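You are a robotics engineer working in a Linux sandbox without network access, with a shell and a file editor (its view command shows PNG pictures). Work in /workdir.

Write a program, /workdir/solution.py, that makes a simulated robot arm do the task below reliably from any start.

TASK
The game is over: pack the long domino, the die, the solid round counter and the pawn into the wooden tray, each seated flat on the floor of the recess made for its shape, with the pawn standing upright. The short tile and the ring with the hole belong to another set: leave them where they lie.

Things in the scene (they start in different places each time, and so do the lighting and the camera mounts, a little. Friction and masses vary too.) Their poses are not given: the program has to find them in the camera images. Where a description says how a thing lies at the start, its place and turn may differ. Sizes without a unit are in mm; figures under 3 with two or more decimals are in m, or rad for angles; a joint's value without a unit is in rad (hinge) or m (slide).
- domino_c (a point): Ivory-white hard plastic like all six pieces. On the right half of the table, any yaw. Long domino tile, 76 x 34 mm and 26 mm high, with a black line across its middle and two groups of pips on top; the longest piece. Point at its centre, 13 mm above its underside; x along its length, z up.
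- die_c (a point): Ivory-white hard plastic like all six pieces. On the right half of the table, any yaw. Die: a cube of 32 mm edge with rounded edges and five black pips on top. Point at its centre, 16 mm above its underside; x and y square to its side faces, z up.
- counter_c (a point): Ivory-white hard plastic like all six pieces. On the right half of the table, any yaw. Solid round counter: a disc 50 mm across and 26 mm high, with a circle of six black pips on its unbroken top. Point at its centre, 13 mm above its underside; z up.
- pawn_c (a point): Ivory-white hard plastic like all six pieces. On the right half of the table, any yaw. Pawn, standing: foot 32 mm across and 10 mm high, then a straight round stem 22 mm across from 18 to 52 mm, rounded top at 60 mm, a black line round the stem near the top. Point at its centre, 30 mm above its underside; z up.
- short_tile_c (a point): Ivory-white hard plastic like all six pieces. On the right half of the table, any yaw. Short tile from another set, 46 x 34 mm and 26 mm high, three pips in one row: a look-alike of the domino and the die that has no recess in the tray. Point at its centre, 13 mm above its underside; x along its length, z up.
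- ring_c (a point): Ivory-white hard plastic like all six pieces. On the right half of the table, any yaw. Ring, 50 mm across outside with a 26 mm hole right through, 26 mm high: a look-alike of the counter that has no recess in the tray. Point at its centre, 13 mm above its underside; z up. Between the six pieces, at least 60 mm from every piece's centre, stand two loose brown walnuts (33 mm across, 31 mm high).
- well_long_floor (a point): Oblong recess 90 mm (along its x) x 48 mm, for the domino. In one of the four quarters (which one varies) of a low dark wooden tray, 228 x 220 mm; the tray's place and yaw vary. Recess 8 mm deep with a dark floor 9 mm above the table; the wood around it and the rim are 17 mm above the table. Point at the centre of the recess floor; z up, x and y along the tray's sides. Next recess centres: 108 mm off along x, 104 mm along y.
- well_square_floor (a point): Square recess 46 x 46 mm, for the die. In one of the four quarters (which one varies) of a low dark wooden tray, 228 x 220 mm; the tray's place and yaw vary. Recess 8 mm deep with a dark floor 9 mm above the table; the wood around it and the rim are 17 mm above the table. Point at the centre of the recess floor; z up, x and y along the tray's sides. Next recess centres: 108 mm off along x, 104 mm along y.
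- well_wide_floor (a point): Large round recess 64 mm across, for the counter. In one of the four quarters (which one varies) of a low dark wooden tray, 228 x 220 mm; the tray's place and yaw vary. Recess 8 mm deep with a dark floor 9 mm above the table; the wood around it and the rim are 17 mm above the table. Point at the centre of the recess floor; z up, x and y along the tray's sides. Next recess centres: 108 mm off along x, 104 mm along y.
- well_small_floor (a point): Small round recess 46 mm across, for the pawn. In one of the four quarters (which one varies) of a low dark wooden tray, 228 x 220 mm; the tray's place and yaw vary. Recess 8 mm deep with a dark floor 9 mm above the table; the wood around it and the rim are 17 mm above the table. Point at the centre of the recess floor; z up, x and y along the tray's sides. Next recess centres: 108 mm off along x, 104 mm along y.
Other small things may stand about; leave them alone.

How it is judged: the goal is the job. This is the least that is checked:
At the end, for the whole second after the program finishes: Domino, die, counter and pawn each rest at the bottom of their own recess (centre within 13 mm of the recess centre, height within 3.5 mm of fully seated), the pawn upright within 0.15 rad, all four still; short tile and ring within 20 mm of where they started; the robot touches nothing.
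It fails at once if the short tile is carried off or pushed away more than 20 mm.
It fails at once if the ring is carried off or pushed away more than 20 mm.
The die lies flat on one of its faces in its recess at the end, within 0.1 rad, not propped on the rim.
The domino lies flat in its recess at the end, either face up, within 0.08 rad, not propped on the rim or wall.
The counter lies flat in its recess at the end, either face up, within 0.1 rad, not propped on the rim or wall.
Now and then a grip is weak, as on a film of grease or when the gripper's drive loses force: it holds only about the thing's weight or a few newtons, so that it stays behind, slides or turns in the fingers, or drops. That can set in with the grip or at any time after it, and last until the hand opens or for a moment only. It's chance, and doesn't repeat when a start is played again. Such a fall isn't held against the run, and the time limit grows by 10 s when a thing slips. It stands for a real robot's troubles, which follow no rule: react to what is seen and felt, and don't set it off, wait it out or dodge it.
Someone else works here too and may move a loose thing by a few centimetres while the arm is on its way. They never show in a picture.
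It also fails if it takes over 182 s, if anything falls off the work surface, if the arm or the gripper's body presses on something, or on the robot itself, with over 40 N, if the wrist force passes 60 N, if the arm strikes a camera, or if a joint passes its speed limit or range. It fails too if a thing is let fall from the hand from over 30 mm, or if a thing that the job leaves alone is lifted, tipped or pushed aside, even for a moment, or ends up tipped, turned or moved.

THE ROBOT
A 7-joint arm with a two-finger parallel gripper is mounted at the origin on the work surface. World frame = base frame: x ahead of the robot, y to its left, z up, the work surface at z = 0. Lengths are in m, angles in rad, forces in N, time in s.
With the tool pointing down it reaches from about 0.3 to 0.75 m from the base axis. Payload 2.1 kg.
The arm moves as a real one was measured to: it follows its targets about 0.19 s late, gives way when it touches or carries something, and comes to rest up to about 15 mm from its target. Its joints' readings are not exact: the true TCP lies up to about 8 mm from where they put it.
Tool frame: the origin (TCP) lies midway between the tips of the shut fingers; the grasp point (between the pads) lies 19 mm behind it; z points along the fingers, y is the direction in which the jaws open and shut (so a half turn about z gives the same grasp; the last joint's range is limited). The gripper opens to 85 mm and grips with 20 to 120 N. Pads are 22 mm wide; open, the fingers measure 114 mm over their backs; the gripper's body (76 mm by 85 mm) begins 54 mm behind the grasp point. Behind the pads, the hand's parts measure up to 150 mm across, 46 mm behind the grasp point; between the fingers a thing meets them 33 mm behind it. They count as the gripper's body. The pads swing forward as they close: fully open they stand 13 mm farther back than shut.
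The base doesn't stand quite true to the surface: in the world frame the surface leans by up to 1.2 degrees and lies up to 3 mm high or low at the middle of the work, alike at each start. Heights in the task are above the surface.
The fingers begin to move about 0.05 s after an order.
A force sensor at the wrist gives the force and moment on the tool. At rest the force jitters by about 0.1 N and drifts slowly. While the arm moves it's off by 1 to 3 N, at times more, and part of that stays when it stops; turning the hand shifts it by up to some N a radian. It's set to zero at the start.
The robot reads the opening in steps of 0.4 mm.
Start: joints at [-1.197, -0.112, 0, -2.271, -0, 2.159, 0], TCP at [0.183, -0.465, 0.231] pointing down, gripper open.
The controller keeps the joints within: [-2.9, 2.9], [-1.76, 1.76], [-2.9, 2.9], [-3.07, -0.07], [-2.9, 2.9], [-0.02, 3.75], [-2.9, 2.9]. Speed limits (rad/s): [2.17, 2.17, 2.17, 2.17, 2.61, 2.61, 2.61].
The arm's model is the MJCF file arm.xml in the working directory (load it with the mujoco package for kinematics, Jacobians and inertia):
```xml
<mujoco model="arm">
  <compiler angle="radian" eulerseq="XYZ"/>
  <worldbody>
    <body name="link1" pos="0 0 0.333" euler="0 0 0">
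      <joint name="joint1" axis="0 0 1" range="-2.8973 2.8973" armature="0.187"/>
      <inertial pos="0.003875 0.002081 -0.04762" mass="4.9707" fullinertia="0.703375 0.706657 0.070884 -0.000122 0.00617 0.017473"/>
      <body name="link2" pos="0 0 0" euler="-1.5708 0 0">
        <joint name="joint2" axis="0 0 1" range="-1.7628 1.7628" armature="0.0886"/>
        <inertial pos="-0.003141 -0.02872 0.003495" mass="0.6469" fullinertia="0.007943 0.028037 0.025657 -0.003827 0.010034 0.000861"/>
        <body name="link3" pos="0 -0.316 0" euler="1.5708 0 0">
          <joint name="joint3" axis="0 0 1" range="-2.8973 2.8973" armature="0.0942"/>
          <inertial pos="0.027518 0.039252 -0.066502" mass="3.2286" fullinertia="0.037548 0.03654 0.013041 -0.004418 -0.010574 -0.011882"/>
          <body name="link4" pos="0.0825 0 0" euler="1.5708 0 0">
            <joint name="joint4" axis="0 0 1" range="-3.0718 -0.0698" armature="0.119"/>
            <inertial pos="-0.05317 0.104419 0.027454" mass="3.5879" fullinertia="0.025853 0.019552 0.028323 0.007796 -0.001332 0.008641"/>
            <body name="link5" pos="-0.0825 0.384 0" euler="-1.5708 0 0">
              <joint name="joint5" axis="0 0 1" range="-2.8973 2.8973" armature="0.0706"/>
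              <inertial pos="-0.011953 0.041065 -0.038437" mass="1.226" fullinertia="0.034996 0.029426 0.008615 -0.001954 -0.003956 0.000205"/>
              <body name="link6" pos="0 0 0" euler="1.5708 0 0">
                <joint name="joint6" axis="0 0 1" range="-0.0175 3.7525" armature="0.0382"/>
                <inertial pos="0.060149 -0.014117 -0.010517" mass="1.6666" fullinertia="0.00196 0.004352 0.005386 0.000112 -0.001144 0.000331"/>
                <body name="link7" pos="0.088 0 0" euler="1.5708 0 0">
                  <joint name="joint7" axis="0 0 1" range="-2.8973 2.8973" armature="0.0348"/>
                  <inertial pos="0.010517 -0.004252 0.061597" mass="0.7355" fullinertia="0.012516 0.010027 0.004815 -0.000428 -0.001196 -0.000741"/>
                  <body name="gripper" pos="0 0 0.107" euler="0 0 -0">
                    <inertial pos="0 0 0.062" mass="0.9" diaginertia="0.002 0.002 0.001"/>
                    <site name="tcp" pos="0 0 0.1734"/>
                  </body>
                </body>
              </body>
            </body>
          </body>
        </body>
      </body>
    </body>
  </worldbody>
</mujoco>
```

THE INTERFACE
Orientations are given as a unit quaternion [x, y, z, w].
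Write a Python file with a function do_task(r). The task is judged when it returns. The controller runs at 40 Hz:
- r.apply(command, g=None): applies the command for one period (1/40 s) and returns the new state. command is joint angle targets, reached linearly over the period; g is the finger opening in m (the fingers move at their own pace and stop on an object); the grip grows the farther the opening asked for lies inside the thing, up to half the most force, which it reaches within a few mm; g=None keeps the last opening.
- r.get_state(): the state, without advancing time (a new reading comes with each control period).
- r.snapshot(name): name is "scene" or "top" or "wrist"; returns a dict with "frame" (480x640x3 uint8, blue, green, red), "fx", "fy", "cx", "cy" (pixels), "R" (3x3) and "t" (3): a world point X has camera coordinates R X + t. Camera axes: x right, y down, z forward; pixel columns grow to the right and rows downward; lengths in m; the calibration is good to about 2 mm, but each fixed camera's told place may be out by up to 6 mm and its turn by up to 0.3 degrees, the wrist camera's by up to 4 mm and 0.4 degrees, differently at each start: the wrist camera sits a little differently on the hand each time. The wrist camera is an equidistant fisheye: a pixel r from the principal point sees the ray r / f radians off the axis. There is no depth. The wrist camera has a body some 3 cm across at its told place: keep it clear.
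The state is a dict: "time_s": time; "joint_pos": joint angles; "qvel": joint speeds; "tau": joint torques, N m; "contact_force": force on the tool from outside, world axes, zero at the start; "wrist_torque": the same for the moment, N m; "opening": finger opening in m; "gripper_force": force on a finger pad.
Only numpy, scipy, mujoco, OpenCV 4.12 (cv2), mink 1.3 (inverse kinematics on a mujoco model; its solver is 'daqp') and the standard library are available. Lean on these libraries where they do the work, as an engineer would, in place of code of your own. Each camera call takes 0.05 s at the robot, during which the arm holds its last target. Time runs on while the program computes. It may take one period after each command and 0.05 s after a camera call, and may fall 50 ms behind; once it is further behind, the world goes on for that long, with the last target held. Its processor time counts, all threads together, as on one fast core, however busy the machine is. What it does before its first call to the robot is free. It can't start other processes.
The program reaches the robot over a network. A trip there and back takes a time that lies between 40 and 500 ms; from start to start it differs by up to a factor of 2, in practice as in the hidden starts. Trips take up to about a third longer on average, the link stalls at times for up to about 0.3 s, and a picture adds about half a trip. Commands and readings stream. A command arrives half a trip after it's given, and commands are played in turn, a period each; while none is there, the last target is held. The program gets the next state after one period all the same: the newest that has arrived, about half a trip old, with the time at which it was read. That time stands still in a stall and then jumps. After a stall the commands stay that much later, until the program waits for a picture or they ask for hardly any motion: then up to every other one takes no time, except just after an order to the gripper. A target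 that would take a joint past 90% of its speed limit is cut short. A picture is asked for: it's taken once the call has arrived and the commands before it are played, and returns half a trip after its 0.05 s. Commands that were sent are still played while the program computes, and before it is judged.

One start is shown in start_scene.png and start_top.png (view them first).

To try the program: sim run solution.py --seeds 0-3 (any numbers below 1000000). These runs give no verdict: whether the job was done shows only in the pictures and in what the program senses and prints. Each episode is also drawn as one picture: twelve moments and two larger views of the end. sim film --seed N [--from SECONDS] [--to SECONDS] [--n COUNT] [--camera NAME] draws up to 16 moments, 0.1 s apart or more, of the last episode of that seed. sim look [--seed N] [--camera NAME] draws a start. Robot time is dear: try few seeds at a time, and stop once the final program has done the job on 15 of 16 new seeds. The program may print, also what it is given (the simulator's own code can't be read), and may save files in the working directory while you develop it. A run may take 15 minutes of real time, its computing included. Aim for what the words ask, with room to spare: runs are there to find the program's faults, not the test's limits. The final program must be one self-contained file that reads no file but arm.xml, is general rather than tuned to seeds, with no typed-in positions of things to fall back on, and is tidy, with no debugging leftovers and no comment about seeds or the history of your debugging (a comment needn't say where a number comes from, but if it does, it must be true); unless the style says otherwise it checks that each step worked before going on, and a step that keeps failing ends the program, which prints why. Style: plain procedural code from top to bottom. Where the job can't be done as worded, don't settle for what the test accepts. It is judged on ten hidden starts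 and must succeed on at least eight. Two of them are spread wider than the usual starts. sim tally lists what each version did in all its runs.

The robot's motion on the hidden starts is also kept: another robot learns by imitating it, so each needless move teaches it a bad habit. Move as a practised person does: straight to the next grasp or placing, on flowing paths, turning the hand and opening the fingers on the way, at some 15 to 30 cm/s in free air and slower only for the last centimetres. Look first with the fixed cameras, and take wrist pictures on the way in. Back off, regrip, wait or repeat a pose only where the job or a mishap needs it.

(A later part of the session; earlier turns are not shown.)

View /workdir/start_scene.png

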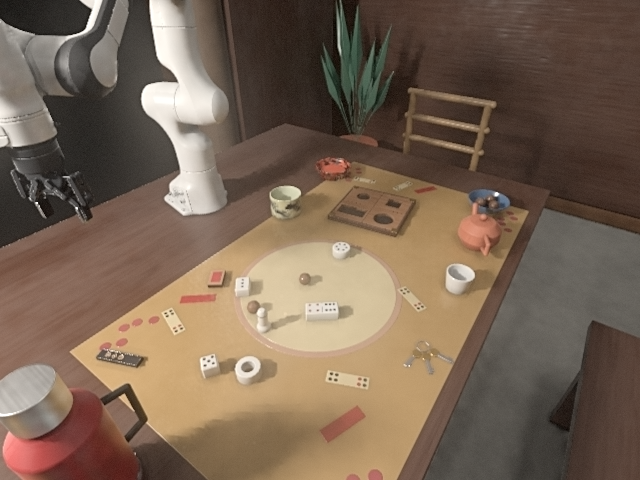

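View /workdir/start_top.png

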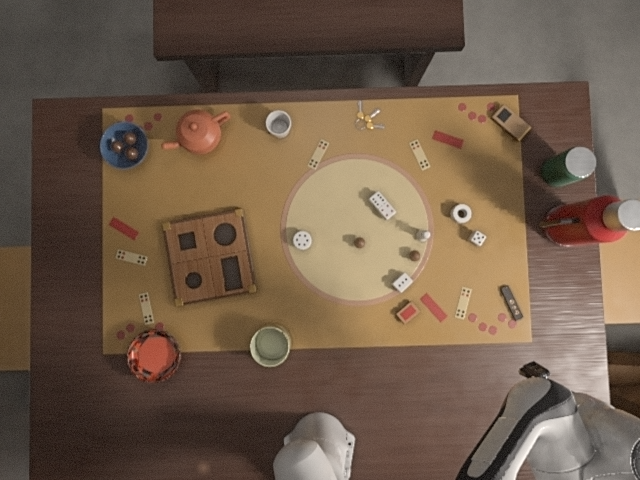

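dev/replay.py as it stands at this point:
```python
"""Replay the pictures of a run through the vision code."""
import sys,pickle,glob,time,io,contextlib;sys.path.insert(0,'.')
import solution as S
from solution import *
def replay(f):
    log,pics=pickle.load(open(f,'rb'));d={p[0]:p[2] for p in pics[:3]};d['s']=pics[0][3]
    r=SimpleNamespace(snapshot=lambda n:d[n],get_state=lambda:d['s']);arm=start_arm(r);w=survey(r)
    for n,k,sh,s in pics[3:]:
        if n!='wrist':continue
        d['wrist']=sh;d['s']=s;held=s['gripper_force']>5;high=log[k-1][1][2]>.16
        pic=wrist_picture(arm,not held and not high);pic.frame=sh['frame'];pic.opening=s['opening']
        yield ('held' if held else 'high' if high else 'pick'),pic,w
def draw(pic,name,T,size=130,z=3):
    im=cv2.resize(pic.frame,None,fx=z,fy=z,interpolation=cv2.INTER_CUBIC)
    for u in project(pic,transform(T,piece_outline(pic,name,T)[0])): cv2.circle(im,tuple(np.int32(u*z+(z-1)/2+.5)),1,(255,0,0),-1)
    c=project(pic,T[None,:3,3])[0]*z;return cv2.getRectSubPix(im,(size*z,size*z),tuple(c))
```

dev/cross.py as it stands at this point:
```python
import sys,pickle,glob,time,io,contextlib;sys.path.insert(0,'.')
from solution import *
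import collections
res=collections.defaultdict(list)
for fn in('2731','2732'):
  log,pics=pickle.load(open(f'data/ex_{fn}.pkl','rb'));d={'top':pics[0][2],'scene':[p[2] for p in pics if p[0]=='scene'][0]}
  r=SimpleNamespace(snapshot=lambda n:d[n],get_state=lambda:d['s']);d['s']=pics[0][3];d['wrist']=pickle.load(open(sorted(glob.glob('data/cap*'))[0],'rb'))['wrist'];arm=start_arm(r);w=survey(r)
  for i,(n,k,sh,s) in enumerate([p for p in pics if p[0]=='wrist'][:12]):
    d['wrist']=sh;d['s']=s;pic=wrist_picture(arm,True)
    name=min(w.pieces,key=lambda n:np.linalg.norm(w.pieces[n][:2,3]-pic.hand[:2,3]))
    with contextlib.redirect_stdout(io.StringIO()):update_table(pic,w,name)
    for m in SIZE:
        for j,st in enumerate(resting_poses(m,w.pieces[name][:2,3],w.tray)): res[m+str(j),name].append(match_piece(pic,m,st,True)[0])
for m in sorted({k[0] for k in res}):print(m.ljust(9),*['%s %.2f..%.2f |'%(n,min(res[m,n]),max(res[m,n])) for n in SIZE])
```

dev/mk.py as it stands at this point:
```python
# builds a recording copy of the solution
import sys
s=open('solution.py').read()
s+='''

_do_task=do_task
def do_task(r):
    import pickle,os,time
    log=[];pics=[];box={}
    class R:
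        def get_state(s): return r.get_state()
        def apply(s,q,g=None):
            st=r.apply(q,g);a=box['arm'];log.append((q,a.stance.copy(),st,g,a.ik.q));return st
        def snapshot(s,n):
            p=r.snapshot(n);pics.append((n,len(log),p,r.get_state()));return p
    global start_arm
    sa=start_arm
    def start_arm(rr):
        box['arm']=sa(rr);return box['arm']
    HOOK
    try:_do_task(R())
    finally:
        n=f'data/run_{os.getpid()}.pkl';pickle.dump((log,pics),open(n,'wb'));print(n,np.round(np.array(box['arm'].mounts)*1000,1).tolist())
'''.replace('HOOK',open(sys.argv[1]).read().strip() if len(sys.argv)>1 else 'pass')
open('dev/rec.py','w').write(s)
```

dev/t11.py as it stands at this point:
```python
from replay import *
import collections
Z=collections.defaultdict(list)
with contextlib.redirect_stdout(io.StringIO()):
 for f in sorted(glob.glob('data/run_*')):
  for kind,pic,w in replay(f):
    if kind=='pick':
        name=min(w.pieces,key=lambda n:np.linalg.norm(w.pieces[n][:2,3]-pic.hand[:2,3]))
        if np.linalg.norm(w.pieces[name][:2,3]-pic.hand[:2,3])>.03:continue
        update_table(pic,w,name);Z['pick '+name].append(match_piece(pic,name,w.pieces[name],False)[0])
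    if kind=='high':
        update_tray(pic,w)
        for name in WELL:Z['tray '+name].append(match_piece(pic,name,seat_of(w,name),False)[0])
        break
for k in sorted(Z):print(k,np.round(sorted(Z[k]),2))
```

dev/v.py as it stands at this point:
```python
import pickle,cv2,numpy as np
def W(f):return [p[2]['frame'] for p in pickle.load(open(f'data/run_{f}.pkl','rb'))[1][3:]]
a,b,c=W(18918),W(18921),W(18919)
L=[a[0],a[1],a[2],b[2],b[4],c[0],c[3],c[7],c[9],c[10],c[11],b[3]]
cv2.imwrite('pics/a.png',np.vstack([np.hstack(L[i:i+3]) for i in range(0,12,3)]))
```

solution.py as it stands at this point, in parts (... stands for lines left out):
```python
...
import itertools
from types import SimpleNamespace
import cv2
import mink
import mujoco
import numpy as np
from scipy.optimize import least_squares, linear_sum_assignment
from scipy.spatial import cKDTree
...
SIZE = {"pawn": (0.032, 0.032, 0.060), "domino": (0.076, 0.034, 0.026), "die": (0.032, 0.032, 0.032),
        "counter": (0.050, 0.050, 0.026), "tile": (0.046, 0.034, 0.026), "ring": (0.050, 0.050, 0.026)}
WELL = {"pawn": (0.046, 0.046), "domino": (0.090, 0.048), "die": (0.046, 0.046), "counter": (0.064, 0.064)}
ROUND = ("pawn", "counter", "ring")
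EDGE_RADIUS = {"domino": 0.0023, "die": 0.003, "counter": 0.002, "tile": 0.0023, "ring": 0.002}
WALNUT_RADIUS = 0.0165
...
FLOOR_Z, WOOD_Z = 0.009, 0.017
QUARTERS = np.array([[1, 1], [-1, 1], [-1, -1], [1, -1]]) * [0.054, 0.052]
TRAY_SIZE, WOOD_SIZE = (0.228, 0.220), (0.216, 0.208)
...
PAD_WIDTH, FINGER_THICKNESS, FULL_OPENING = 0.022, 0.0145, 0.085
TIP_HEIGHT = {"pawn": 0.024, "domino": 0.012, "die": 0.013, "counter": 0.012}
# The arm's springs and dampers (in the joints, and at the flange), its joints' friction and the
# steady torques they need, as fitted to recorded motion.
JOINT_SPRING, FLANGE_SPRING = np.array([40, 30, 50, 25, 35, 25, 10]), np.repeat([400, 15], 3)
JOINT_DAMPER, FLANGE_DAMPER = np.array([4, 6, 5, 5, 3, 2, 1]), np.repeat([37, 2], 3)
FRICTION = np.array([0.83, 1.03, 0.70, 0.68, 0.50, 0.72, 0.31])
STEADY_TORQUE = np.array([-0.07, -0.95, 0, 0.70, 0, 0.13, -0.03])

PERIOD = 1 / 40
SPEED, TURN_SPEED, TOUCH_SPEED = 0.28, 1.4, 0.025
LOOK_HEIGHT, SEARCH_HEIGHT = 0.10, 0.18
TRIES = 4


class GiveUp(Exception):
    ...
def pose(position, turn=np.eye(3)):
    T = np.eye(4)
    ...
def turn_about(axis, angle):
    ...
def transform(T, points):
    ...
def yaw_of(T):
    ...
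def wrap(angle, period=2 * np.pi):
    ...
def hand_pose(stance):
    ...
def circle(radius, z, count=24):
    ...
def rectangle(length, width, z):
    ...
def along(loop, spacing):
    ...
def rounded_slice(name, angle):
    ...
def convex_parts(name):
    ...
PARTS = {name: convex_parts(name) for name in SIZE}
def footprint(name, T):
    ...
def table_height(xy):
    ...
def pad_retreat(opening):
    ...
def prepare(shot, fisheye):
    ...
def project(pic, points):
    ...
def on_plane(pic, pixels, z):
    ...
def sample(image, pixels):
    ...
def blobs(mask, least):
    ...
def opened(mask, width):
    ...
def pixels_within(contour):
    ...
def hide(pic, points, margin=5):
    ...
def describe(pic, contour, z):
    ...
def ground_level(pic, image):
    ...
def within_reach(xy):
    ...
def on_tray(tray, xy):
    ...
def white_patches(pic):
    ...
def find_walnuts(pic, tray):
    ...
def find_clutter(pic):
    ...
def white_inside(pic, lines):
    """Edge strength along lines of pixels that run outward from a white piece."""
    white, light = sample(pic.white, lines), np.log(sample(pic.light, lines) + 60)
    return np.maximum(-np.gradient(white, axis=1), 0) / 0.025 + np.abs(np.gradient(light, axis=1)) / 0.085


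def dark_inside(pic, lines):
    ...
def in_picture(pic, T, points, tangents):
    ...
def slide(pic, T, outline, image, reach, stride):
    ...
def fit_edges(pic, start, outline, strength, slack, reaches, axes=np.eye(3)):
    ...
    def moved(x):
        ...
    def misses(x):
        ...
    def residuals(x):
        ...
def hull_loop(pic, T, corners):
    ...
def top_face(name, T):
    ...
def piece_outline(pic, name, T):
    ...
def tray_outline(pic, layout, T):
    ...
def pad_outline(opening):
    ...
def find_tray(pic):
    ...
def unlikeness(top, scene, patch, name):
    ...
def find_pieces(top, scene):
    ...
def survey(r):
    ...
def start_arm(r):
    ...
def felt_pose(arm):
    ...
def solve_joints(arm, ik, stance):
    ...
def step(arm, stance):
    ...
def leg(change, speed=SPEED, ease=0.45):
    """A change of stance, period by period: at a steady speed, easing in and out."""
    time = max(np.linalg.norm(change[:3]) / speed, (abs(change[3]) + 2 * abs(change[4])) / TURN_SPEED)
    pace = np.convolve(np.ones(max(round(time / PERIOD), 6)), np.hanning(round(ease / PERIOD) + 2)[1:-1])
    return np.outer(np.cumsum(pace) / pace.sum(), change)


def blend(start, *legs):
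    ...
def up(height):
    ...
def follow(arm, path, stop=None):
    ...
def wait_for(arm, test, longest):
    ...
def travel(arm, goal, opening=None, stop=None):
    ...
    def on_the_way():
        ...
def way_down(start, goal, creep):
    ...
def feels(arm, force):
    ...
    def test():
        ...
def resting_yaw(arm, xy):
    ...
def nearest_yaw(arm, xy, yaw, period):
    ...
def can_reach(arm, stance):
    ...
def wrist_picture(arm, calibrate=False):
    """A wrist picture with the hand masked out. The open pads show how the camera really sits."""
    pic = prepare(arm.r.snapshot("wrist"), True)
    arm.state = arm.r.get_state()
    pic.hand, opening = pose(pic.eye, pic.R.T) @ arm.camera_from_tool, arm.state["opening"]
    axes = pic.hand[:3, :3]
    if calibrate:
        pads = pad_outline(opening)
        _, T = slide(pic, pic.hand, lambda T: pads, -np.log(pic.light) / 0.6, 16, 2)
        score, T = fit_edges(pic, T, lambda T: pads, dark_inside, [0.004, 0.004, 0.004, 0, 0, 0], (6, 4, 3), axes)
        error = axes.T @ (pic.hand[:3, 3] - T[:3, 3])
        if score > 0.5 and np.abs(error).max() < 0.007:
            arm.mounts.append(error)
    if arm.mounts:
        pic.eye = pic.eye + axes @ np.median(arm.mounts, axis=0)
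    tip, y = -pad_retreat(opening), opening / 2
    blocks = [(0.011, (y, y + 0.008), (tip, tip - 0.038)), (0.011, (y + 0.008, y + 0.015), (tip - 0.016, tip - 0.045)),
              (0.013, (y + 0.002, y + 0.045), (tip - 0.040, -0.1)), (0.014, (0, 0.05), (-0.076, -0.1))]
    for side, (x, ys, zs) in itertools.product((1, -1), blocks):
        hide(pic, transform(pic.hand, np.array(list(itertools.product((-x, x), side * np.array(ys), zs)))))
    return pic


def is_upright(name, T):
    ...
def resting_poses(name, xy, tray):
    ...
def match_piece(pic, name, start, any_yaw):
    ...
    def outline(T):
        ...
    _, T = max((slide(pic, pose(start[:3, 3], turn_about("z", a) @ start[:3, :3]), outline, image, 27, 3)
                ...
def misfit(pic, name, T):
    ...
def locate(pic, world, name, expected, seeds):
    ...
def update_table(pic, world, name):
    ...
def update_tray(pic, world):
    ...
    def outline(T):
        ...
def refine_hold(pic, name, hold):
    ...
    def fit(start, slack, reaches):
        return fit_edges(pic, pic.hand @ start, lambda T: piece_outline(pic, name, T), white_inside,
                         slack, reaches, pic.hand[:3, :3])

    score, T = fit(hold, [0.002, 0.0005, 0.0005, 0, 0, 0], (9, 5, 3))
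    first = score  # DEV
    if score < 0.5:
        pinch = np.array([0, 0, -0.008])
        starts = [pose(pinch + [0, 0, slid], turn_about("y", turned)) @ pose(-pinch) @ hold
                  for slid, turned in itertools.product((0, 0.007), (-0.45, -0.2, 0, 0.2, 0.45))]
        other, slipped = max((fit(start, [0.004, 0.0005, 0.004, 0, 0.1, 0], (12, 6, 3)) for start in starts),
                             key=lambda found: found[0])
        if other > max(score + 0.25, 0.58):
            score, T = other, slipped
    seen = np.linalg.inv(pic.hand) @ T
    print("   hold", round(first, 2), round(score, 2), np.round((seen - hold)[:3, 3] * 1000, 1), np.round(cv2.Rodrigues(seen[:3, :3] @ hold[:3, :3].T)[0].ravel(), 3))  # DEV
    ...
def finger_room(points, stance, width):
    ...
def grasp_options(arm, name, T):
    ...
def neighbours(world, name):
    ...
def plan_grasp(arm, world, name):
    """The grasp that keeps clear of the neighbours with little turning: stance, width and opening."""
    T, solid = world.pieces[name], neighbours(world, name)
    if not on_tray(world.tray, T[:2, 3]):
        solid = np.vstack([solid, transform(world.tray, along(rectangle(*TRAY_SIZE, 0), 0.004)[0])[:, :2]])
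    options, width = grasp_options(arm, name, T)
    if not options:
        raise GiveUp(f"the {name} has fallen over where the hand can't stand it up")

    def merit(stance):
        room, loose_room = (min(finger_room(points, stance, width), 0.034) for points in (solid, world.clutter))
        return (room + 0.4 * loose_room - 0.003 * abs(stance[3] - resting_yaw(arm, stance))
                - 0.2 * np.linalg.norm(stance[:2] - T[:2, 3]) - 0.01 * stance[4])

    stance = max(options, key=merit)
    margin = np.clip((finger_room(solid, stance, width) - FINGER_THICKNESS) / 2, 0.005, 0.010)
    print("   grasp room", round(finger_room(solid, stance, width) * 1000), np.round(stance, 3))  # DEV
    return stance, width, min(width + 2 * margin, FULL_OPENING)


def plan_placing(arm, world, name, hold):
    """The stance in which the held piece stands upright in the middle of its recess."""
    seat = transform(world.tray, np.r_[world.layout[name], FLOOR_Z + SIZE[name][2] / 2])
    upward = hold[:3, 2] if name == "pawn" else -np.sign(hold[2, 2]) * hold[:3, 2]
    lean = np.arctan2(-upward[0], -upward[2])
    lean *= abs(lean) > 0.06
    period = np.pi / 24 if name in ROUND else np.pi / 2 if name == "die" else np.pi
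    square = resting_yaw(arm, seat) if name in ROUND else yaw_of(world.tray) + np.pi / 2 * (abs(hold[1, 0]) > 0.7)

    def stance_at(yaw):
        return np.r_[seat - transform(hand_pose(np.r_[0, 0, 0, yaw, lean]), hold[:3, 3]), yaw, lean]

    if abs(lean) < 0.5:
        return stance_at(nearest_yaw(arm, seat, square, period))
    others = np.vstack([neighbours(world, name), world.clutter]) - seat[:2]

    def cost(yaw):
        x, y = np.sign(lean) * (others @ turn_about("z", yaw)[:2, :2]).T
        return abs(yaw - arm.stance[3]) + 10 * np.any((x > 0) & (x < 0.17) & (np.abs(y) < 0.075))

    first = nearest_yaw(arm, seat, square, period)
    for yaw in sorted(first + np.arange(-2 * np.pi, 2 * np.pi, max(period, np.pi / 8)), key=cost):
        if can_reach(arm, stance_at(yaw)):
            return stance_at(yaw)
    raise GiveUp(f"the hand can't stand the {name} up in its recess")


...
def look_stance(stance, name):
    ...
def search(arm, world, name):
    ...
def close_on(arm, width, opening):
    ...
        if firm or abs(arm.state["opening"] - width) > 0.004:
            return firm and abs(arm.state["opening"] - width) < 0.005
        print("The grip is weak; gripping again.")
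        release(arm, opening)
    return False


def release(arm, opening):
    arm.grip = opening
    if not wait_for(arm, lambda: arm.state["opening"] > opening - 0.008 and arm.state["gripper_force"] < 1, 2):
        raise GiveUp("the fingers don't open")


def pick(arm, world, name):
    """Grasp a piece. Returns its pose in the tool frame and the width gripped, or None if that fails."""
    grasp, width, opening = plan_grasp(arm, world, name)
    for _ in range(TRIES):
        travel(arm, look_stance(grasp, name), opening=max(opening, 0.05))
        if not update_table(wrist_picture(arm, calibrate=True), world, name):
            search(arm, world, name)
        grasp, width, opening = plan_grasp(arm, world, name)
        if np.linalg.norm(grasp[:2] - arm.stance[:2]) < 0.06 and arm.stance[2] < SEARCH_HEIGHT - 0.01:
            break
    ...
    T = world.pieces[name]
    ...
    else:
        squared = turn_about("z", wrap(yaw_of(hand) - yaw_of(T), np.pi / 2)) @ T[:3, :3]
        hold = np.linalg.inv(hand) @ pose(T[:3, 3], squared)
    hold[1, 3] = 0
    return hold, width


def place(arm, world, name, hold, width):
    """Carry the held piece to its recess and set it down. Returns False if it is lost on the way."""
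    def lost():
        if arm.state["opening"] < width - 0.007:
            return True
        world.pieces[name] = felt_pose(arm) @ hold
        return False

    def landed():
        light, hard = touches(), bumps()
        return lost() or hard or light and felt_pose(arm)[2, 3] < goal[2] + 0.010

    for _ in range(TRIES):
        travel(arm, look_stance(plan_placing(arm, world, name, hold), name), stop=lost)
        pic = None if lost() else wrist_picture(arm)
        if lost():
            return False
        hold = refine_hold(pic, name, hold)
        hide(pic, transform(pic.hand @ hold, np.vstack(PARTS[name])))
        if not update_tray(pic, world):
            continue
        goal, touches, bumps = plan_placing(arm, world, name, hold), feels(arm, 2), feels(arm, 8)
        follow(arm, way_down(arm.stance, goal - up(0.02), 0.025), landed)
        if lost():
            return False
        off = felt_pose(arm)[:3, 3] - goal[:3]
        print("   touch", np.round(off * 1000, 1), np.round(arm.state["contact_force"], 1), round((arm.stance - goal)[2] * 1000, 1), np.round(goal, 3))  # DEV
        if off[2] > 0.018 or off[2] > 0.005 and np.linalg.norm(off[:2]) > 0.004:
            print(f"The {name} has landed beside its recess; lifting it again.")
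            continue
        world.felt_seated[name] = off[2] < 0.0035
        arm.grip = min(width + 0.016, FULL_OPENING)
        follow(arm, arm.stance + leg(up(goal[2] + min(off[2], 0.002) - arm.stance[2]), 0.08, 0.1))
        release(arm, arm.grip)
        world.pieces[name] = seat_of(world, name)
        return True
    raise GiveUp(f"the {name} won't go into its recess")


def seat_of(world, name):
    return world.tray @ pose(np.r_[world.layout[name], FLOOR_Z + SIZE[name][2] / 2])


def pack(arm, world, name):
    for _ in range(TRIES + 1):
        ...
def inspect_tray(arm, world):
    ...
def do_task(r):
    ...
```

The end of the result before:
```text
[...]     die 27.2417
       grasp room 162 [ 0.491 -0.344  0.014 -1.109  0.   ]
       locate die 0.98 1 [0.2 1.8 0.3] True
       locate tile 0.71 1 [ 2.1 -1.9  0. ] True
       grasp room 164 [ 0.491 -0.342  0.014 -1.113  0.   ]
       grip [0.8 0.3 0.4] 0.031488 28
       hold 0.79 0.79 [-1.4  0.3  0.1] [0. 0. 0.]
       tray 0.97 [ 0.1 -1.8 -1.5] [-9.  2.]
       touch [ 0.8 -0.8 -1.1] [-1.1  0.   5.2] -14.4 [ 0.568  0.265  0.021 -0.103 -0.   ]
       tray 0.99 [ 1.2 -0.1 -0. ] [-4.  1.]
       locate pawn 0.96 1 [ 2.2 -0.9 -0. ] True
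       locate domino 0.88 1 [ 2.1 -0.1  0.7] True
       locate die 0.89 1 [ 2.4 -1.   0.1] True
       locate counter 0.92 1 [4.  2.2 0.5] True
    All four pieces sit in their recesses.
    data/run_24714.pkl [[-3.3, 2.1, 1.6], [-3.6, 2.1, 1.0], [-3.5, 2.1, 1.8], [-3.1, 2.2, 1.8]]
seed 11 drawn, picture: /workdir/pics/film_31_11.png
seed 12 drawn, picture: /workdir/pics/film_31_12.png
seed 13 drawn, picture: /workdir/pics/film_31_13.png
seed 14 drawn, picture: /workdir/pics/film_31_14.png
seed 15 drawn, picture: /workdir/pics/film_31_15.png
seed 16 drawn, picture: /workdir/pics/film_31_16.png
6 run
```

```bash
cd /workdir; python - <<'E'
import pickle,numpy as np
log,pics=pickle.load(open('data/run_24711.pkl','rb'))
for l in log[-95::4]:print(round(l[2]['time_s'],2),round(l[1][2],4),l[3],round(l[2]['opening'],4),round(l[2]['gripper_force'],2),np.round(l[2]['contact_force'],1))
E
sim film --seed 15 --from 19 --to 23 --n 6 --camera wrist
```

```text
19.2 0.012 0.02 0.0315 22.68 [-0.5 -0.2 -0.5]
19.3 0.0098 0.02 0.0315 23.28 [-1.  -0.2  2.3]
19.38 0.0126 0.048 0.0315 23.39 [-0.8 -0.1  2.8]
19.5 0.02 0.048 0.0315 23.1 [-0.6 -0.3  2.7]
19.61 0.0212 0.048 0.0315 22.77 [-0.7 -0.5  2.4]
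19.7 0.0212 0.048 0.0315 22.75 [-0.6 -0.3  2.5]
19.8 0.0212 0.048 0.0349 61.54 [ 0.2 -2.3  7.8]
19.89 0.0212 0.048 0.0349 61.99 [  6.    0.8 -16. ]
20.0 0.0212 0.048 0.0349 61.54 [ 3.1  0.3 -2.1]
20.07 0.0212 0.048 0.0349 61.68 [ 3.9  0.3 -7. ]
20.17 0.0212 0.048 0.0349 61.68 [ 4.   0.2 -7.1]
20.29 0.0212 0.048 0.0349 61.68 [ 4.1  0.5 -7.2]
20.33 0.0212 0.048 0.0349 61.68 [ 4.   0.4 -7. ]
20.41 0.0212 0.048 0.0349 61.68 [ 3.9  0.3 -7.2]
20.59 0.0212 0.048 0.0349 61.69 [ 4.   0.4 -7.1]
20.69 0.0212 0.048 0.0349 61.69 [ 4.2  0.3 -7.1]
20.79 0.0212 0.048 0.0349 61.68 [ 4.   0.6 -7. ]
20.89 0.0212 0.048 0.0349 61.69 [ 4.1  0.3 -7.2]
20.98 0.0212 0.048 0.0349 61.68 [ 4.   0.3 -7. ]
21.07 0.0212 0.048 0.0349 61.68 [ 4.   0.4 -7.1]
21.15 0.0212 0.048 0.0349 61.69 [ 4.1  0.3 -7.1]
21.3 0.0212 0.048 0.0349 61.68 [ 4.   0.4 -7.1]
21.38 0.0212 0.048 0.0349 61.68 [ 4.1  0.4 -7.1]
21.48 0.0212 0.048 0.0349 61.68 [ 4.1  0.2 -7. ]
picture: /workdir/pics/part_0_15.png
```

```bash
cd /workdir; cat > dev/t12.py <<'E'
from replay import *
O=[];L=[]
with contextlib.redirect_stdout(io.StringIO()):
 for f in sorted(glob.glob('data/run_*')):
  for kind,pic,w in replay(f):
    if kind=='high':
        update_tray(pic,w)
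        for name in WELL:
            st=seat_of(w,name);sc,T=match_piece(pic,name,st,False);a=np.arctan2(st[1,3],st[0,3])
            if int(f[9:-4])>20000:O.append(((T-st)[:3,3]@turn_about('z',a))[:2]*1000)
            if name=='domino':L.append((sc,misfit(pic,name,T),draw(pic,name,T,160)))
        break
print(np.mean(O,0),np.std(O,0));L.sort(key=lambda l:l[0]);print([(round(l[0],2),round(l[1],2)) for l in L])
cv2.imwrite('pics/a.png',np.hstack([l[2] for l in L[:4]]))
E
python dev/t12.py
```

View /workdir/pics/a.png

```text
[ 2.17755421 -1.64267793] [1.34050778 0.95281944]
[(np.float64(0.53), np.float64(0.0)), (np.float64(0.54), np.float64(0.0)), (np.float64(0.63), np.float64(0.0)), (np.float64(0.7), np.float64(0.0)), (np.float64(0.76), np.float64(0.0)), (np.float64(0.76), np.float64(0.0)), (np.float64(0.78), np.float64(0.0)), (np.float64(0.85), np.float64(0.0)), (np.float64(0.85), np.float64(0.0)), (np.float64(0.85), np.float64(0.0)), (np.float64(0.88), np.float64(0.0)), (np.float64(0.92), np.float64(0.0)), (np.float64(0.96), np.float64(0.0)), (np.float64(0.98), np.float64(0.0)), (np.float64(0.99), np.float64(0.0))]
```

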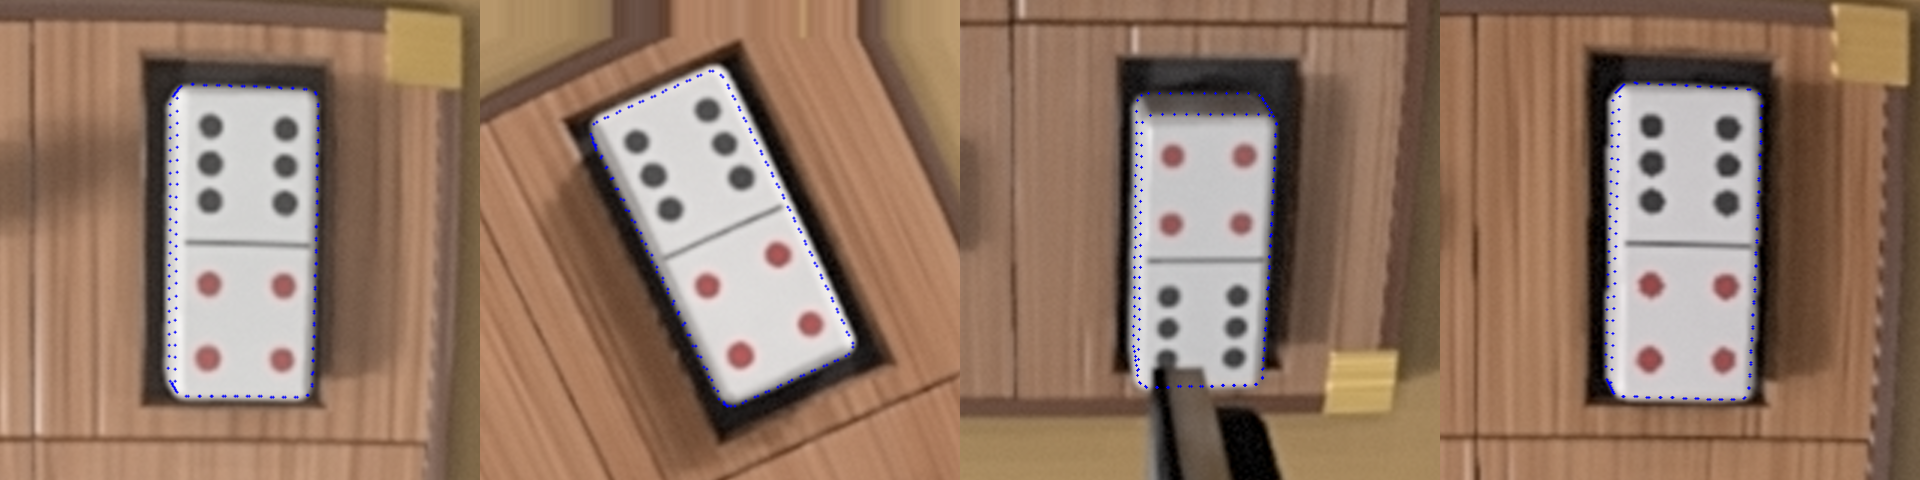

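```bash
cd /workdir; python - <<'E'
s=open('solution.py').read()
s=s.replace('''    white, light = sample(pic.white, lines), np.log(sample(pic.light, lines) + 60)
    return np.maximum(-np.gradient(white, axis=1), 0) / 0.025 + np.abs(np.gradient(light, axis=1)) / 0.085''','''    white, light = sample(pic.white, lines), sample(pic.light, lines)
    return (np.tanh(np.maximum(-np.gradient(white, axis=1), 0) / 0.04) * 2
            + np.abs(np.gradient(light, axis=1)) / (0.08 * light.max(axis=1, keepdims=True) + 2))''')
s=s.replace('''PERIOD = 1 / 40''','''# How far the true hand drifts from where its joints put it, outward and to the left, per metre
# of descent, as measured with the wrist camera.
DESCENT_DRIFT = np.array([0.025, -0.018, 0])

PERIOD = 1 / 40''')
s=s.replace('''    pic.hand, opening = pose(pic.eye''','''    x, y, z = arm.stance[:3]
    pic.eye = pic.eye - turn_about("z", np.arctan2(y, x)) @ DESCENT_DRIFT * (z - WOOD_Z)
    pic.hand, opening = pose(pic.eye''')
s=s.replace('''        other, slipped = max((fit(start, [0.004, 0.0005, 0.004, 0, 0.1, 0], (12, 6, 3)) for start in starts),
                             key=lambda found: found[0])
        if other > max(score + 0.25, 0.58):
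''','''        other, slipped = max((fit(start, [0.004, 0.0005, 0.004, 0, 0.1, 0], (12, 6, 3)) for start in starts),
                             key=lambda found: found[0])
        corners = np.vstack(PARTS[name])
        moved = np.linalg.norm(transform(slipped, corners) - transform(T, corners), axis=1).max()
        if other > max(score + 0.25, 0.58) and moved > 0.005:
''').replace("lean *= abs(lean) > 0.06","lean *= abs(lean) > 0.1")
a=s.index('def place(');b=s.index('def seat_of')
s=s[:a]+'''def set_down(arm, goal, lost):
    """Lower the held piece until it is felt to land, pressing only a little way past the goal."""
    touches, bumps = feels(arm, 2), feels(arm, 8)

    def landed():
        light, hard = touches(), bumps()
        return lost() or hard or light and felt_pose(arm)[2, 3] < goal[2] + 0.010

    if follow(arm, way_down(arm.stance, goal - up(0.005), 0.010), landed) and not wait_for(arm, landed, 0.6):
        follow(arm, arm.stance + leg(up(-0.006), TOUCH_SPEED, 0.1))
        wait_for(arm, landed, 0.5)


def place(arm, world, name, hold, width):
    """Carry the held piece to its recess and leave it there. Returns False if it is lost on the way."""
    def lost():
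        if arm.state["opening"] < width - 0.007:
            return True
        world.pieces[name] = felt_pose(arm) @ hold
        return False

    for _ in range(TRIES):
        travel(arm, look_stance(plan_placing(arm, world, name, hold), name), stop=lost)
        pic = None if lost() else wrist_picture(arm)
        if lost():
            return False
        hold = refine_hold(pic, name, hold)
        hide(pic, transform(pic.hand @ hold, np.vstack(PARTS[name])))
        if not update_tray(pic, world):
            continue
        goal = plan_placing(arm, world, name, hold)
        set_down(arm, goal, lost)
        if lost():
            return False
        off = felt_pose(arm)[:3, 3] - goal[:3]
        print("   touch", np.round(off * 1000, 1), np.round(arm.state["contact_force"], 1), round((arm.stance - goal)[2] * 1000, 1), np.round(goal, 3))  # DEV
        if off[2] > 0.018 or off[2] > 0.005 and np.linalg.norm(off[:2]) > 0.004:
            print(f"The {name} has landed beside its recess; lifting it again.")
            continue
        world.felt_seated[name] = off[2] < 0.004
        # Ease off before opening, with the finger tips above the wood even if the piece has slid up them.
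        follow(arm, arm.stance + leg(up(goal[2] + np.clip(off[2], -0.002, 0.002) - arm.stance[2]), 0.08, 0.05)[::2])
        release(arm, min(width + 0.016, FULL_OPENING))
        world.pieces[name] = seat_of(world, name)
        return True
    raise GiveUp(f"the {name} won't go into its recess")


'''+s[b:]
s=s.replace("leg(up(goal[2] + np.clip(off[2], -0.002, 0.002) - arm.stance[2]), 0.08, 0.05)[::2])","leg(up(goal[2] + np.clip(off[2], -0.002, 0.002) - arm.stance[2]), 0.08, 0.05))")
s=s.replace("np.ones(max(round(time / PERIOD), 6))","np.ones(max(round(time / PERIOD), 4))")
a=s.index('def release');b=s.index('def pick(')
s=s[:a]+'''def release(arm, opening):
    """Open the fingers, lifting the hand a little whenever their tips catch on something."""
    arm.grip = opening
    for _ in range(TRIES):
        if wait_for(arm, lambda: arm.state["opening"] > opening - 0.008 and arm.state["gripper_force"] < 1, 1.2):
            return
        follow(arm, arm.stance + leg(up(0.008), 0.05, 0.1))
    raise GiveUp("the fingers don't open")


'''+s[b:]
open('solution.py','w').write(s)
E
python dev/t11.py; python dev/cross.py; python dev/mk.py; sim run dev/rec.py --seeds 17-22 > dev/out4.txt; cut -c1-170 dev/out4.txt | grep -v 'grasp room'
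```

```text
pick counter [0.9  0.91 0.91 0.94 0.94 0.94 0.94 0.94 0.95 0.95 0.95 0.96 0.98 0.98
 0.98]
pick die [0.73 0.75 0.8  0.82 0.83 0.84 0.85 0.87 0.87 0.88 0.89 0.91 0.93 0.93
 0.93 0.93 0.94 0.96 0.99]
pick domino [0.91 0.94 0.94 0.95 0.95 0.95 0.96 0.96 0.96 0.96 0.97 0.97 0.97 0.97
 0.97 0.97 0.98]
pick pawn [0.6  0.63 0.67 0.68 0.68 0.69 0.7  0.7  0.7  0.71 0.71 0.72 0.72 0.75
 0.77 0.77 0.77]
tray counter [0.93 0.93 0.94 0.94 0.95 0.95 0.95 0.95 0.98 0.98 0.98 0.98 0.98 1.
 1.  ]
tray die [0.9  0.9  0.91 0.91 0.91 0.91 0.92 0.92 0.92 0.94 0.96 0.99 1.   1.
 1.  ]
tray domino [0.83 0.85 0.85 0.85 0.89 0.92 0.93 0.95 0.95 0.99 0.99 0.99 0.99 1.
 1.  ]
tray pawn [0.89 0.91 0.93 0.94 0.95 0.95 0.96 0.97 0.98 0.98 1.   1.   1.   1.
 1.  ]
counter0  pawn -0.79..-0.30 | domino -0.18..-0.05 | die -0.16..0.24 | counter 0.94..0.99 | tile 0.31..0.36 | ring -0.15..0.03 |
counter1  pawn -0.33..0.28 | domino -0.17..0.26 | die 0.01..0.48 | counter 0.14..0.34 | tile 0.43..0.63 | ring -0.38..-0.04 |
die0      pawn -0.20..0.36 | domino -0.03..0.37 | die 0.87..0.97 | counter -0.22..-0.15 | tile 0.18..0.38 | ring -0.63..-0.20 |
domino0   pawn -0.91..-0.31 | domino 0.88..1.00 | die -0.65..-0.41 | counter -0.57..-0.40 | tile -0.02..0.05 | ring -0.72..-0.53 |
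domino1   pawn -0.73..-0.41 | domino 0.54..0.61 | die -0.75..-0.52 | counter -0.49..-0.33 | tile -0.28..-0.17 | ring -0.74..-0.67 |
pawn0     pawn 0.71..0.75 | domino -0.70..-0.37 | die -0.04..0.29 | counter -0.98..-0.13 | tile -0.50..-0.34 | ring -0.09..0.08 |
pawn1     pawn -2.18..-0.22 | domino -0.33..-0.09 | die -2.59..-1.76 | counter -0.36..-0.22 | tile -0.82..0.14 | ring -0.44..0.11 |
ring0     pawn 0.25..0.33 | domino 0.00..0.12 | die 0.24..0.26 | counter 0.94..0.99 | tile 0.31..0.36 | ring 0.93..0.99 |
tile0     pawn -0.66..0.03 | domino 0.47..0.65 | die 0.25..0.39 | counter 0.10..0.22 | tile 0.75..0.96 | ring -0.21..-0.08 |
seed 17: ran (44.38 s, 0.28 s of it while the program computed)
  peaks (forces smoothed over 0.04 s; joint_speed as a share of its limit): {'wrist_N': 8.69, 'joint_speed': 0.42}
  printed:
    pawn 0.0
       locate pawn 0.75 1 [ 6.1 -5.1 -0.1] True
       locate counter 0.19 5 [-52.2 -28.6  12.7] False
       grip [ 1.2 -0.2  1. ] 0.019968 59
       hold 0.64 0.64 [ 2.   0.3 -0.1] [0. 0. 0.]
       tray 0.88 [ 4.7 -0.7  0.7] [-0. -6.]
       touch [ 0.7 -0.6  0.2] [-1.  -0.4  2.3] -5.0 [ 0.485  0.18   0.033  0.355 -0.   ]
    counter 9.475
       locate counter 0.92 1 [ 3.4 -2.5 -0.4] True
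       locate domino 0.91 1 [ 2.4 -7.1 -0.2] True
       grip [ 1.5 -0.3  1.1] 0.048 64
       hold 0.66 0.66 [ 1.4  0.4 -0.3] [0. 0. 0.]
       tray 0.97 [ 1.1 -1.   0.5] [-11.  -3.]
       touch [-0.1  0.3 -0.8] [-1.1 -1.   4. ] -5.0 [ 0.496  0.283  0.018  0.517 -0.   ]
    domino 18.3583
       locate domino 0.97 1 [-0.4  1.9  0.4] True
       locate die 0.87 1 [ 1.7 -1.7 -0.4] True
       locate tile 0.81 1 [ 4.2 -5.5  0. ] True
       grip [ 1.1 -0.2  0.8] 0.03264 60
       hold 0.59 0.59 [ 0.2  0.3 -0.4] [0. 0. 0.]
       tray 0.98 [-1.6 -0.1 -0.8] [-4.  3.]
       touch [-0.6 -0.5 -0.9] [-0.8 -0.8  1.8] -5.0 [ 0.593  0.169  0.02  -0.093 -0.   ]
    die 27.7833
       locate die 0.88 1 [0.8 0.6 0. ] True
       grip [ 1.1 -0.9  1.5] 0.03072 60
    The die has slipped out of the fingers; fetching it.
    die 33.4
       locate die 0.87 1 [ 0.5  0.9 -0.1] True
       grip [ 1.1 -1.   1.3] 0.03072 60
       hold 0.62 0.62 [1.1 0.3 0.1] [0. 0. 0.]
       tray 0.98 [ 1.9 -1.3 -0.6] [-4.  1.]
       touch [ 0.3 -1.3 -1. ] [-1.7 -0.9  3.7] -5.0 [ 0.604  0.272  0.022  1.476 -0.   ]
       tray 0.96 [-1.2  0.7 -0.1] [-5.  3.]
       locate pawn 1.0 1 [-0.7 -1.2 -0. ] True
       locate domino 0.96 1 [-1.4 -0.5  0.6] True
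       locate die 0.96 1 [ 0.1 -1.8 -0.1] True
       locate counter 0.92 1 [-0.8 -0.6  0.2] True
    All four pieces sit in their recesses.
    data/run_29780.pkl [[1.0, 2.0, 1.5], [1.1, 2.1, 2.1], [1.0, 2.0, 1.2], [1.3, 2.1, 1.9], [1.3, 2.1, 1.9]]
seed 18: ran (41.97 s, 0.3 s of it while the program computed)
  peaks (forces smoothed over 0.04 s; joint_speed as a share of its limit): {'wrist_N': 9.79, 'joint_speed': 0.49}; upsets: ['domino was moved 35 mm at 6.2 s']
  printed:
    pawn 0.0
       locate pawn 0.71 1 [-1.  -4.5 -0.1] True
       grip [ 0.5 -0.   0.2] 0.019968 60
       hold 0.53 0.53 [ 1.2  0.2 -0. ] [0. 0. 0.]
       tray 1.0 [4.5 1.8 0.9] [-10.  -2.]
       touch [ 0.6 -0.7 -1.3] [-0.  -1.1  2.8] -5.0 [ 0.462  0.421  0.033  0.738 -0.   ]
    domino 10.425
       locate domino 0.88 2 [33.3 16.4 -0.1] True
       locate ring 0.89 1 [ 2.  -3.1  0.1] True
       grip [1.7 0.4 1. ] 0.03264 62
       hold 0.66 0.66 [ 1.6  0.4 -0.4] [0. 0. 0.]
       tray 1.0 [-1.8  0.4 -0.6] [-7. -0.]
       touch [ 0.6 -0.8 -0.8] [-0.6 -0.9  2.7] -5.0 [ 0.534  0.291  0.02  -0.293 -0.   ]
    die 18.8583
       locate die 0.8 1 [ 3.2 -5.4 -0.1] True
       locate tile 1.0 1 [ 1.7 -2.6 -0.2] True
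       grip [0.4 0.  0.1] 0.031104 62
       hold 0.85 0.85 [ 1.2  0.3 -0.1] [0. 0. 0.]
       tray 0.98 [ 0.7 -0.5 -0.2] [-9.  1.]
       touch [ 0.4 -1.  -1.9] [-0.2 -0.9  2. ] -5.0 [ 0.564  0.391  0.021 -0.29  -0.   ]
    counter 28.9833
       locate counter 0.98 1 [ 0.1 -2.9 -0.2] True
       grip [ 0.5 -0.8  0.8] 0.048384 45
       hold 0.82 0.82 [ 0.7  0.5 -0.3] [0. 0. 0.]
       tray 1.0 [-0.5  1.8  1.5] [-2. -3.]
       touch [ 0.6 -0.6 -0.2] [-0.5 -1.7  3.2] -5.0 [ 0.432  0.324  0.019 -0.252 -0.   ]
       tray 1.0 [-0.6 -1.5 -1.6] [-6.  0.]
       locate pawn 0.95 1 [-0.7 -1.6 -0. ] True
       locate domino 0.92 1 [-1.1 -0.8  0.3] True
       locate die 0.92 1 [-1.9 -0.7 -0.1] True
       locate counter 0.99 1 [-0.8 -0.4  0.1] True
    All four pieces sit in their recesses.
    data/run_29782.pkl [[-3.1, 3.4, 2.6], [-3.7, 3.3, 1.7], [-3.6, 3.2, 2.3]]
seed 19: ran (35.84 s, 0.22 s of it while the program computed)
  peaks (forces smoothed over 0.04 s; joint_speed as a share of its limit): {'wrist_N': 34.7, 'joint_speed': 0.3}
  printed:
    pawn 0.0
       locate pawn 0.66 3 [ -3.4 -12.3  -0. ] True
       locate domino 0.61 1 [ -5.8 -12.8   0.6] True
       locate die 0.91 1 [-4.6 -9.4 -0.4] True
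       locate tile 1.0 1 [ -4.7 -10.5  -0.1] True
       grip [ 0.6 -0.8  0.6] 0.020352000000000002 49
       hold 0.6 0.6 [ 0.7  0.2 -0. ] [0. 0. 0.]
       tray 1.0 [6.8 5.  0.7] [-11.   0.]
       touch [ 0.2  0.2 -0.3] [-0.6 -0.3  1.8] -5.0 [ 0.441  0.415  0.033  0.755 -0.   ]
    counter 10.5667
       locate counter 0.94 1 [5.9 0.9 0.3] True
       grip [ 0.5 -1.   0.3] 0.048384 46
       hold 0.89 0.89 [ 1.1  0.4 -0.3] [0. 0. 0.]
       tray 0.99 [-0.9 -0.3 -1.3] [-6. -1.]
       touch [-0.3 -0.8 -0.2] [-0.8 -0.1  2.5] -5.0 [ 0.511  0.283  0.017  0.505 -0.   ]
    die 19.2167
       locate die 0.94 1 [ 1.3 -0.4  0.1] True
       locate tile 0.95 1 [ 0.5 -1.3  0.1] True
       locate ring 0.87 1 [ 3.4 -2.8  0.1] True
       grip [ 1.3 -0.2  1. ] 0.03072 61
       hold 0.71 0.71 [ 1.7  0.3 -0.1] [0. 0. 0.]
       tray 0.87 [1.4 1.1 1.8] [-6.  0.]
       touch [ 0.6  0.7 -3.6] [-0.6 -0.   2.2] -11.0 [ 0.409  0.316  0.022  1.261 -0.   ]
    Stopped: the fingers don't open.
    data/run_29785.pkl [[-1.9, 0.7, -0.2], [-2.2, 0.8, -0.2], [-1.9, 0.8, -0.2]]
seed 20: ran (36.58 s, 0.3 s of it while the program computed)
  peaks (forces smoothed over 0.04 s; joint_speed as a share of its limit): {'wrist_N': 7.62, 'joint_speed': 0.57}; upsets: ['domino was moved 26 mm at 2.6 s']
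  printed:
    pawn 0.0
       locate pawn 0.71 2 [-1.5  1.8 -0.1] True
       locate die 0.9 1 [ 0.1  2.2 -0.3] True
       grip [2.  0.  1.1] 0.019968 59
       hold 0.57 0.57 [ 0.8  0.2 -0. ] [0. 0. 0.]
       tray 0.93 [ 5.7 -4.   0.8] [13. -4.]
       touch [ 0.3 -0.8 -1.9] [-1.2 -1.3  2.3] -5.0 [ 0.656  0.21   0.034  0.309 -0.   ]
    domino 9.1167
       locate domino 0.97 2 [-19.2  11.7   0.4] True
       locate tile -0.12 1 [18.5 -1.4  0. ] True
       grip [1.1 1.  0.5] 0.03264 60
       hold 0.96 0.96 [-0.1  0.4 -0.8] [0. 0. 0.]
       tray 0.97 [-1.3  0.  -1.4] [ 7. -8.]
       touch [-0.5  0.  -1. ] [-0.9 -0.8  1.7] -5.0 [ 0.658  0.106  0.018  0.02  -0.   ]
    die 16.7
       locate die 0.95 1 [ 2.2 -0.5  0.2] True
       grip [ 1.8 -1.   1.1] 0.03072 60
       hold 0.91 0.91 [ 1.   0.3 -0.2] [0. 0. 0.]
       tray 0.93 [0.2 2.  0.8] [ 1. -2.]
       touch [1.  0.2 0.4] [-2.4 -1.2  5.3] -5.0 [ 0.55   0.105  0.021  0.025 -0.   ]
    counter 24.15
       locate counter 0.93 1 [ 0.4 -2.9  0.1] True
       locate ring 0.98 1 [ 1.5 -2.9  0.5] True
       grip [ 1.3 -0.2  1.2] 0.048 62
       hold 0.66 0.66 [ 1.1  0.4 -0.4] [0. 0. 0.]
       tray 0.93 [ 1.3 -0.2  1.7] [ 4. -6.]
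       touch [ 0.3  0.  -1.4] [-1.6 -1.2  2.6] -5.0 [ 0.548  0.209  0.019  0.201 -0.   ]
       tray 0.96 [-1.1 -1.4 -1.9] [ 6. -5.]
       locate pawn 0.91 1 [-1.2 -1.5 -0.1] True
       locate domino 0.82 1 [-1.8 -0.3  0.4] True
       locate die 0.98 1 [-0.5 -0.1  0.1] True
       locate counter 0.93 1 [-1.  -0.4  0.4] True
    All four pieces sit in their recesses.
    data/run_29790.pkl [[-1.1, 2.9, 1.1], [-1.2, 2.9, 0.8], [-0.9, 2.9, 1.3], [-1.3, 2.8, 1.1]]
seed 21: ran (42.04 s, 0.26 s of it while the program computed)
  peaks (forces smoothed over 0.04 s; joint_speed as a share of its limit): {'wrist_N': 9.01, 'joint_speed': 0.43}
  printed:
    pawn 0.0
       locate pawn 0.71 1 [ -6.9 -13.   -0.1] True
       locate ring 0.68 2 [ -3.2 -11.3   0. ] True
       grip [-0.3 -1.6  0.3] 0.020352000000000002 59
       hold 0.63 0.63 [ 0.2  0.3 -0. ] [0. 0. 0.]
       tray 1.0 [ 3.2  1.3 -0.3] [-0. -2.]
       touch [ 0.7  0.3 -1.1] [0.6 0.5 1.7] -5.0 [ 0.574  0.337  0.032  1.054 -0.   ]
    domino 11.425
       locate domino 0.98 1 [2.4 4.  0.2] True
       grip [1.4 0.6 0.5] 0.03264 60
       hold 0.93 0.93 [ 0.1  0.3 -0.8] [0. 0. 0.]
       tray 1.0 [-1.4  1.9  0.7] [-5. -0.]
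       touch [ 0.2 -0.2  0.3] [-0.6 -0.4  3.3] -5.0 [ 0.545  0.239  0.019 -0.282 -0.   ]
    die 19.9917
       locate die 0.73 1 [ 1.3  5.9 -0.2] True
       grip [1.6 0.7 0.8] 0.03072 59
       hold 0.55 0.55 [ 2.1 -0.  -0. ] [0. 0. 0.]
       tray 0.98 [0.4 2.1 0.8] [ 0. -6.]
       touch [ 0.7 -0.1 -0.3] [-0.6 -0.1  2.4] -5.0 [ 0.439  0.271  0.022 -0.279 -0.   ]
    counter 29.0667
       locate counter 0.94 1 [ 1.3  3.  -0.5] True
       locate tile 0.88 1 [ 1.4  3.7 -0.1] True
       grip [1.1 0.5 0.6] 0.048 64
       hold 0.75 0.75 [ 1.2  0.3 -0.5] [0. 0. 0.]
       tray 0.93 [ 1.  -0.9 -0.9] [-1.  2.]
       touch [-0.8 -0.9 -0.2] [-2.4 -1.7  5.2] -5.0 [ 0.47   0.371  0.017 -0.167 -0.   ]
       tray 1.0 [-1.7 -1.  -0.3] [-4.  1.]
       locate pawn 0.96 1 [-0.9 -0.6 -0.1] True
       locate domino 0.97 1 [-0.8  0.2  0.3] True
       locate die 0.99 1 [-0.8  0.2  0. ] True
       locate counter 0.92 1 [-2.1 -0.4  0.2] True
    All four pieces sit in their recesses.
    data/run_31883.pkl [[0.4, 3.0, 0.8], [-0.0, 2.9, 0.1], [0.4, 3.1, 1.0], [-0.1, 2.9, 0.5]]
seed 22: ran (41.29 s, 0.33 s of it while the program computed)
  peaks (forces smoothed over 0.04 s; joint_speed as a share of its limit): {'wrist_N': 8.05, 'joint_speed': 0.43}
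  printed:
    pawn 0.0
       locate pawn 0.64 5 [  4.5 -11.4  -0.1] True
       locate counter 0.98 1 [ 6.5 -7.8 -0. ] True
       grip [ 2.4 -0.9  1.3] 0.019968 59
       hold 0.63 0.63 [0.3 0.4 0. ] [0. 0. 0.]
       tray 0.97 [2.5 8.4 0.3] [ 3. -1.]
       touch [ 0.4  0.3 -0.6] [-0.5 -0.6  4. ] -5.0 [ 0.455  0.208  0.034  0.427 -0.   ]
    die 10.5333
       locate die 0.82 1 [ 0.1  5.4 -0.2] True
       locate ring 1.0 1 [1.6 4.7 0.1] True
       grip [1.5 1.  0.9] 0.031104 60
       hold 0.71 0.71 [ 2.8  0.  -0.3] [0. 0. 0.]
       tray 0.99 [-1.2  0.3 -0.9] [1. 5.]
       touch [1.  0.6 0.2] [-0.5 -0.1  2.6] -5.0 [ 0.462  0.103  0.021  0.121 -0.   ]
    domino 18.875
       locate domino 0.97 1 [-0.9  4.2  0.3] True
       grip [ 2.1 -0.5  2. ] 0.03264 61
       hold 0.81 0.81 [ 1.1  0.4 -0.3] [0. 0. 0.]
       tray 0.95 [ 1.  -2.2  0.4] [ 5. -2.]
       touch [-0.7 -1.  -0.3] [-0.9 -0.8  2.9] -5.0 [ 0.561  0.217  0.021  0.116 -0.   ]
    counter 27.9917
       locate counter 0.9 1 [-1.9  2.6 -0.4] True
       grip [ 0.4 -0.5  0.7] 0.048 65
       hold 0.92 0.92 [ 1.6  0.4 -0.4] [0. 0. 0.]
       tray 0.99 [-1.5 -0.1 -0.6] [ 5. -3.]
       touch [-1.1 -0.6 -0.5] [-3.1 -0.7  4.5] -5.0 [ 0.57   0.114  0.017 -0.057 -0.   ]
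       tray 0.96 [-0.2  1.1 -0.4] [ 4. -5.]
       locate pawn 1.0 1 [-0.6 -0.3  0. ] True
       locate domino 0.88 1 [-1.2 -0.8  0.5] True
       locate die 1.0 1 [-0.8  0.   0.2] True
       locate counter 0.96 1 [-2.  -0.5  0.2] True
    All four pieces sit in their recesses.
    data/run_32160.pkl [[-2.3, 3.4, -0.8], [-2.1, 3.4, -0.6], [-2.3, 3.4, -0.8], [-2.7, 3.4, -1.3]]
seed 17 drawn, picture: /workdir/pics/film_37_17.png
seed 18 drawn, picture: /workdir/pics/film_37_18.png
seed 19 drawn, picture: /workdir/pics/film_37_19.png
seed 20 drawn, picture: /workdir/pics/film_37_20.png
seed 21 drawn, picture: /workdir/pics/film_37_21.png
seed 22 drawn, picture: /workdir/pics/film_37_22.png
6 run
```

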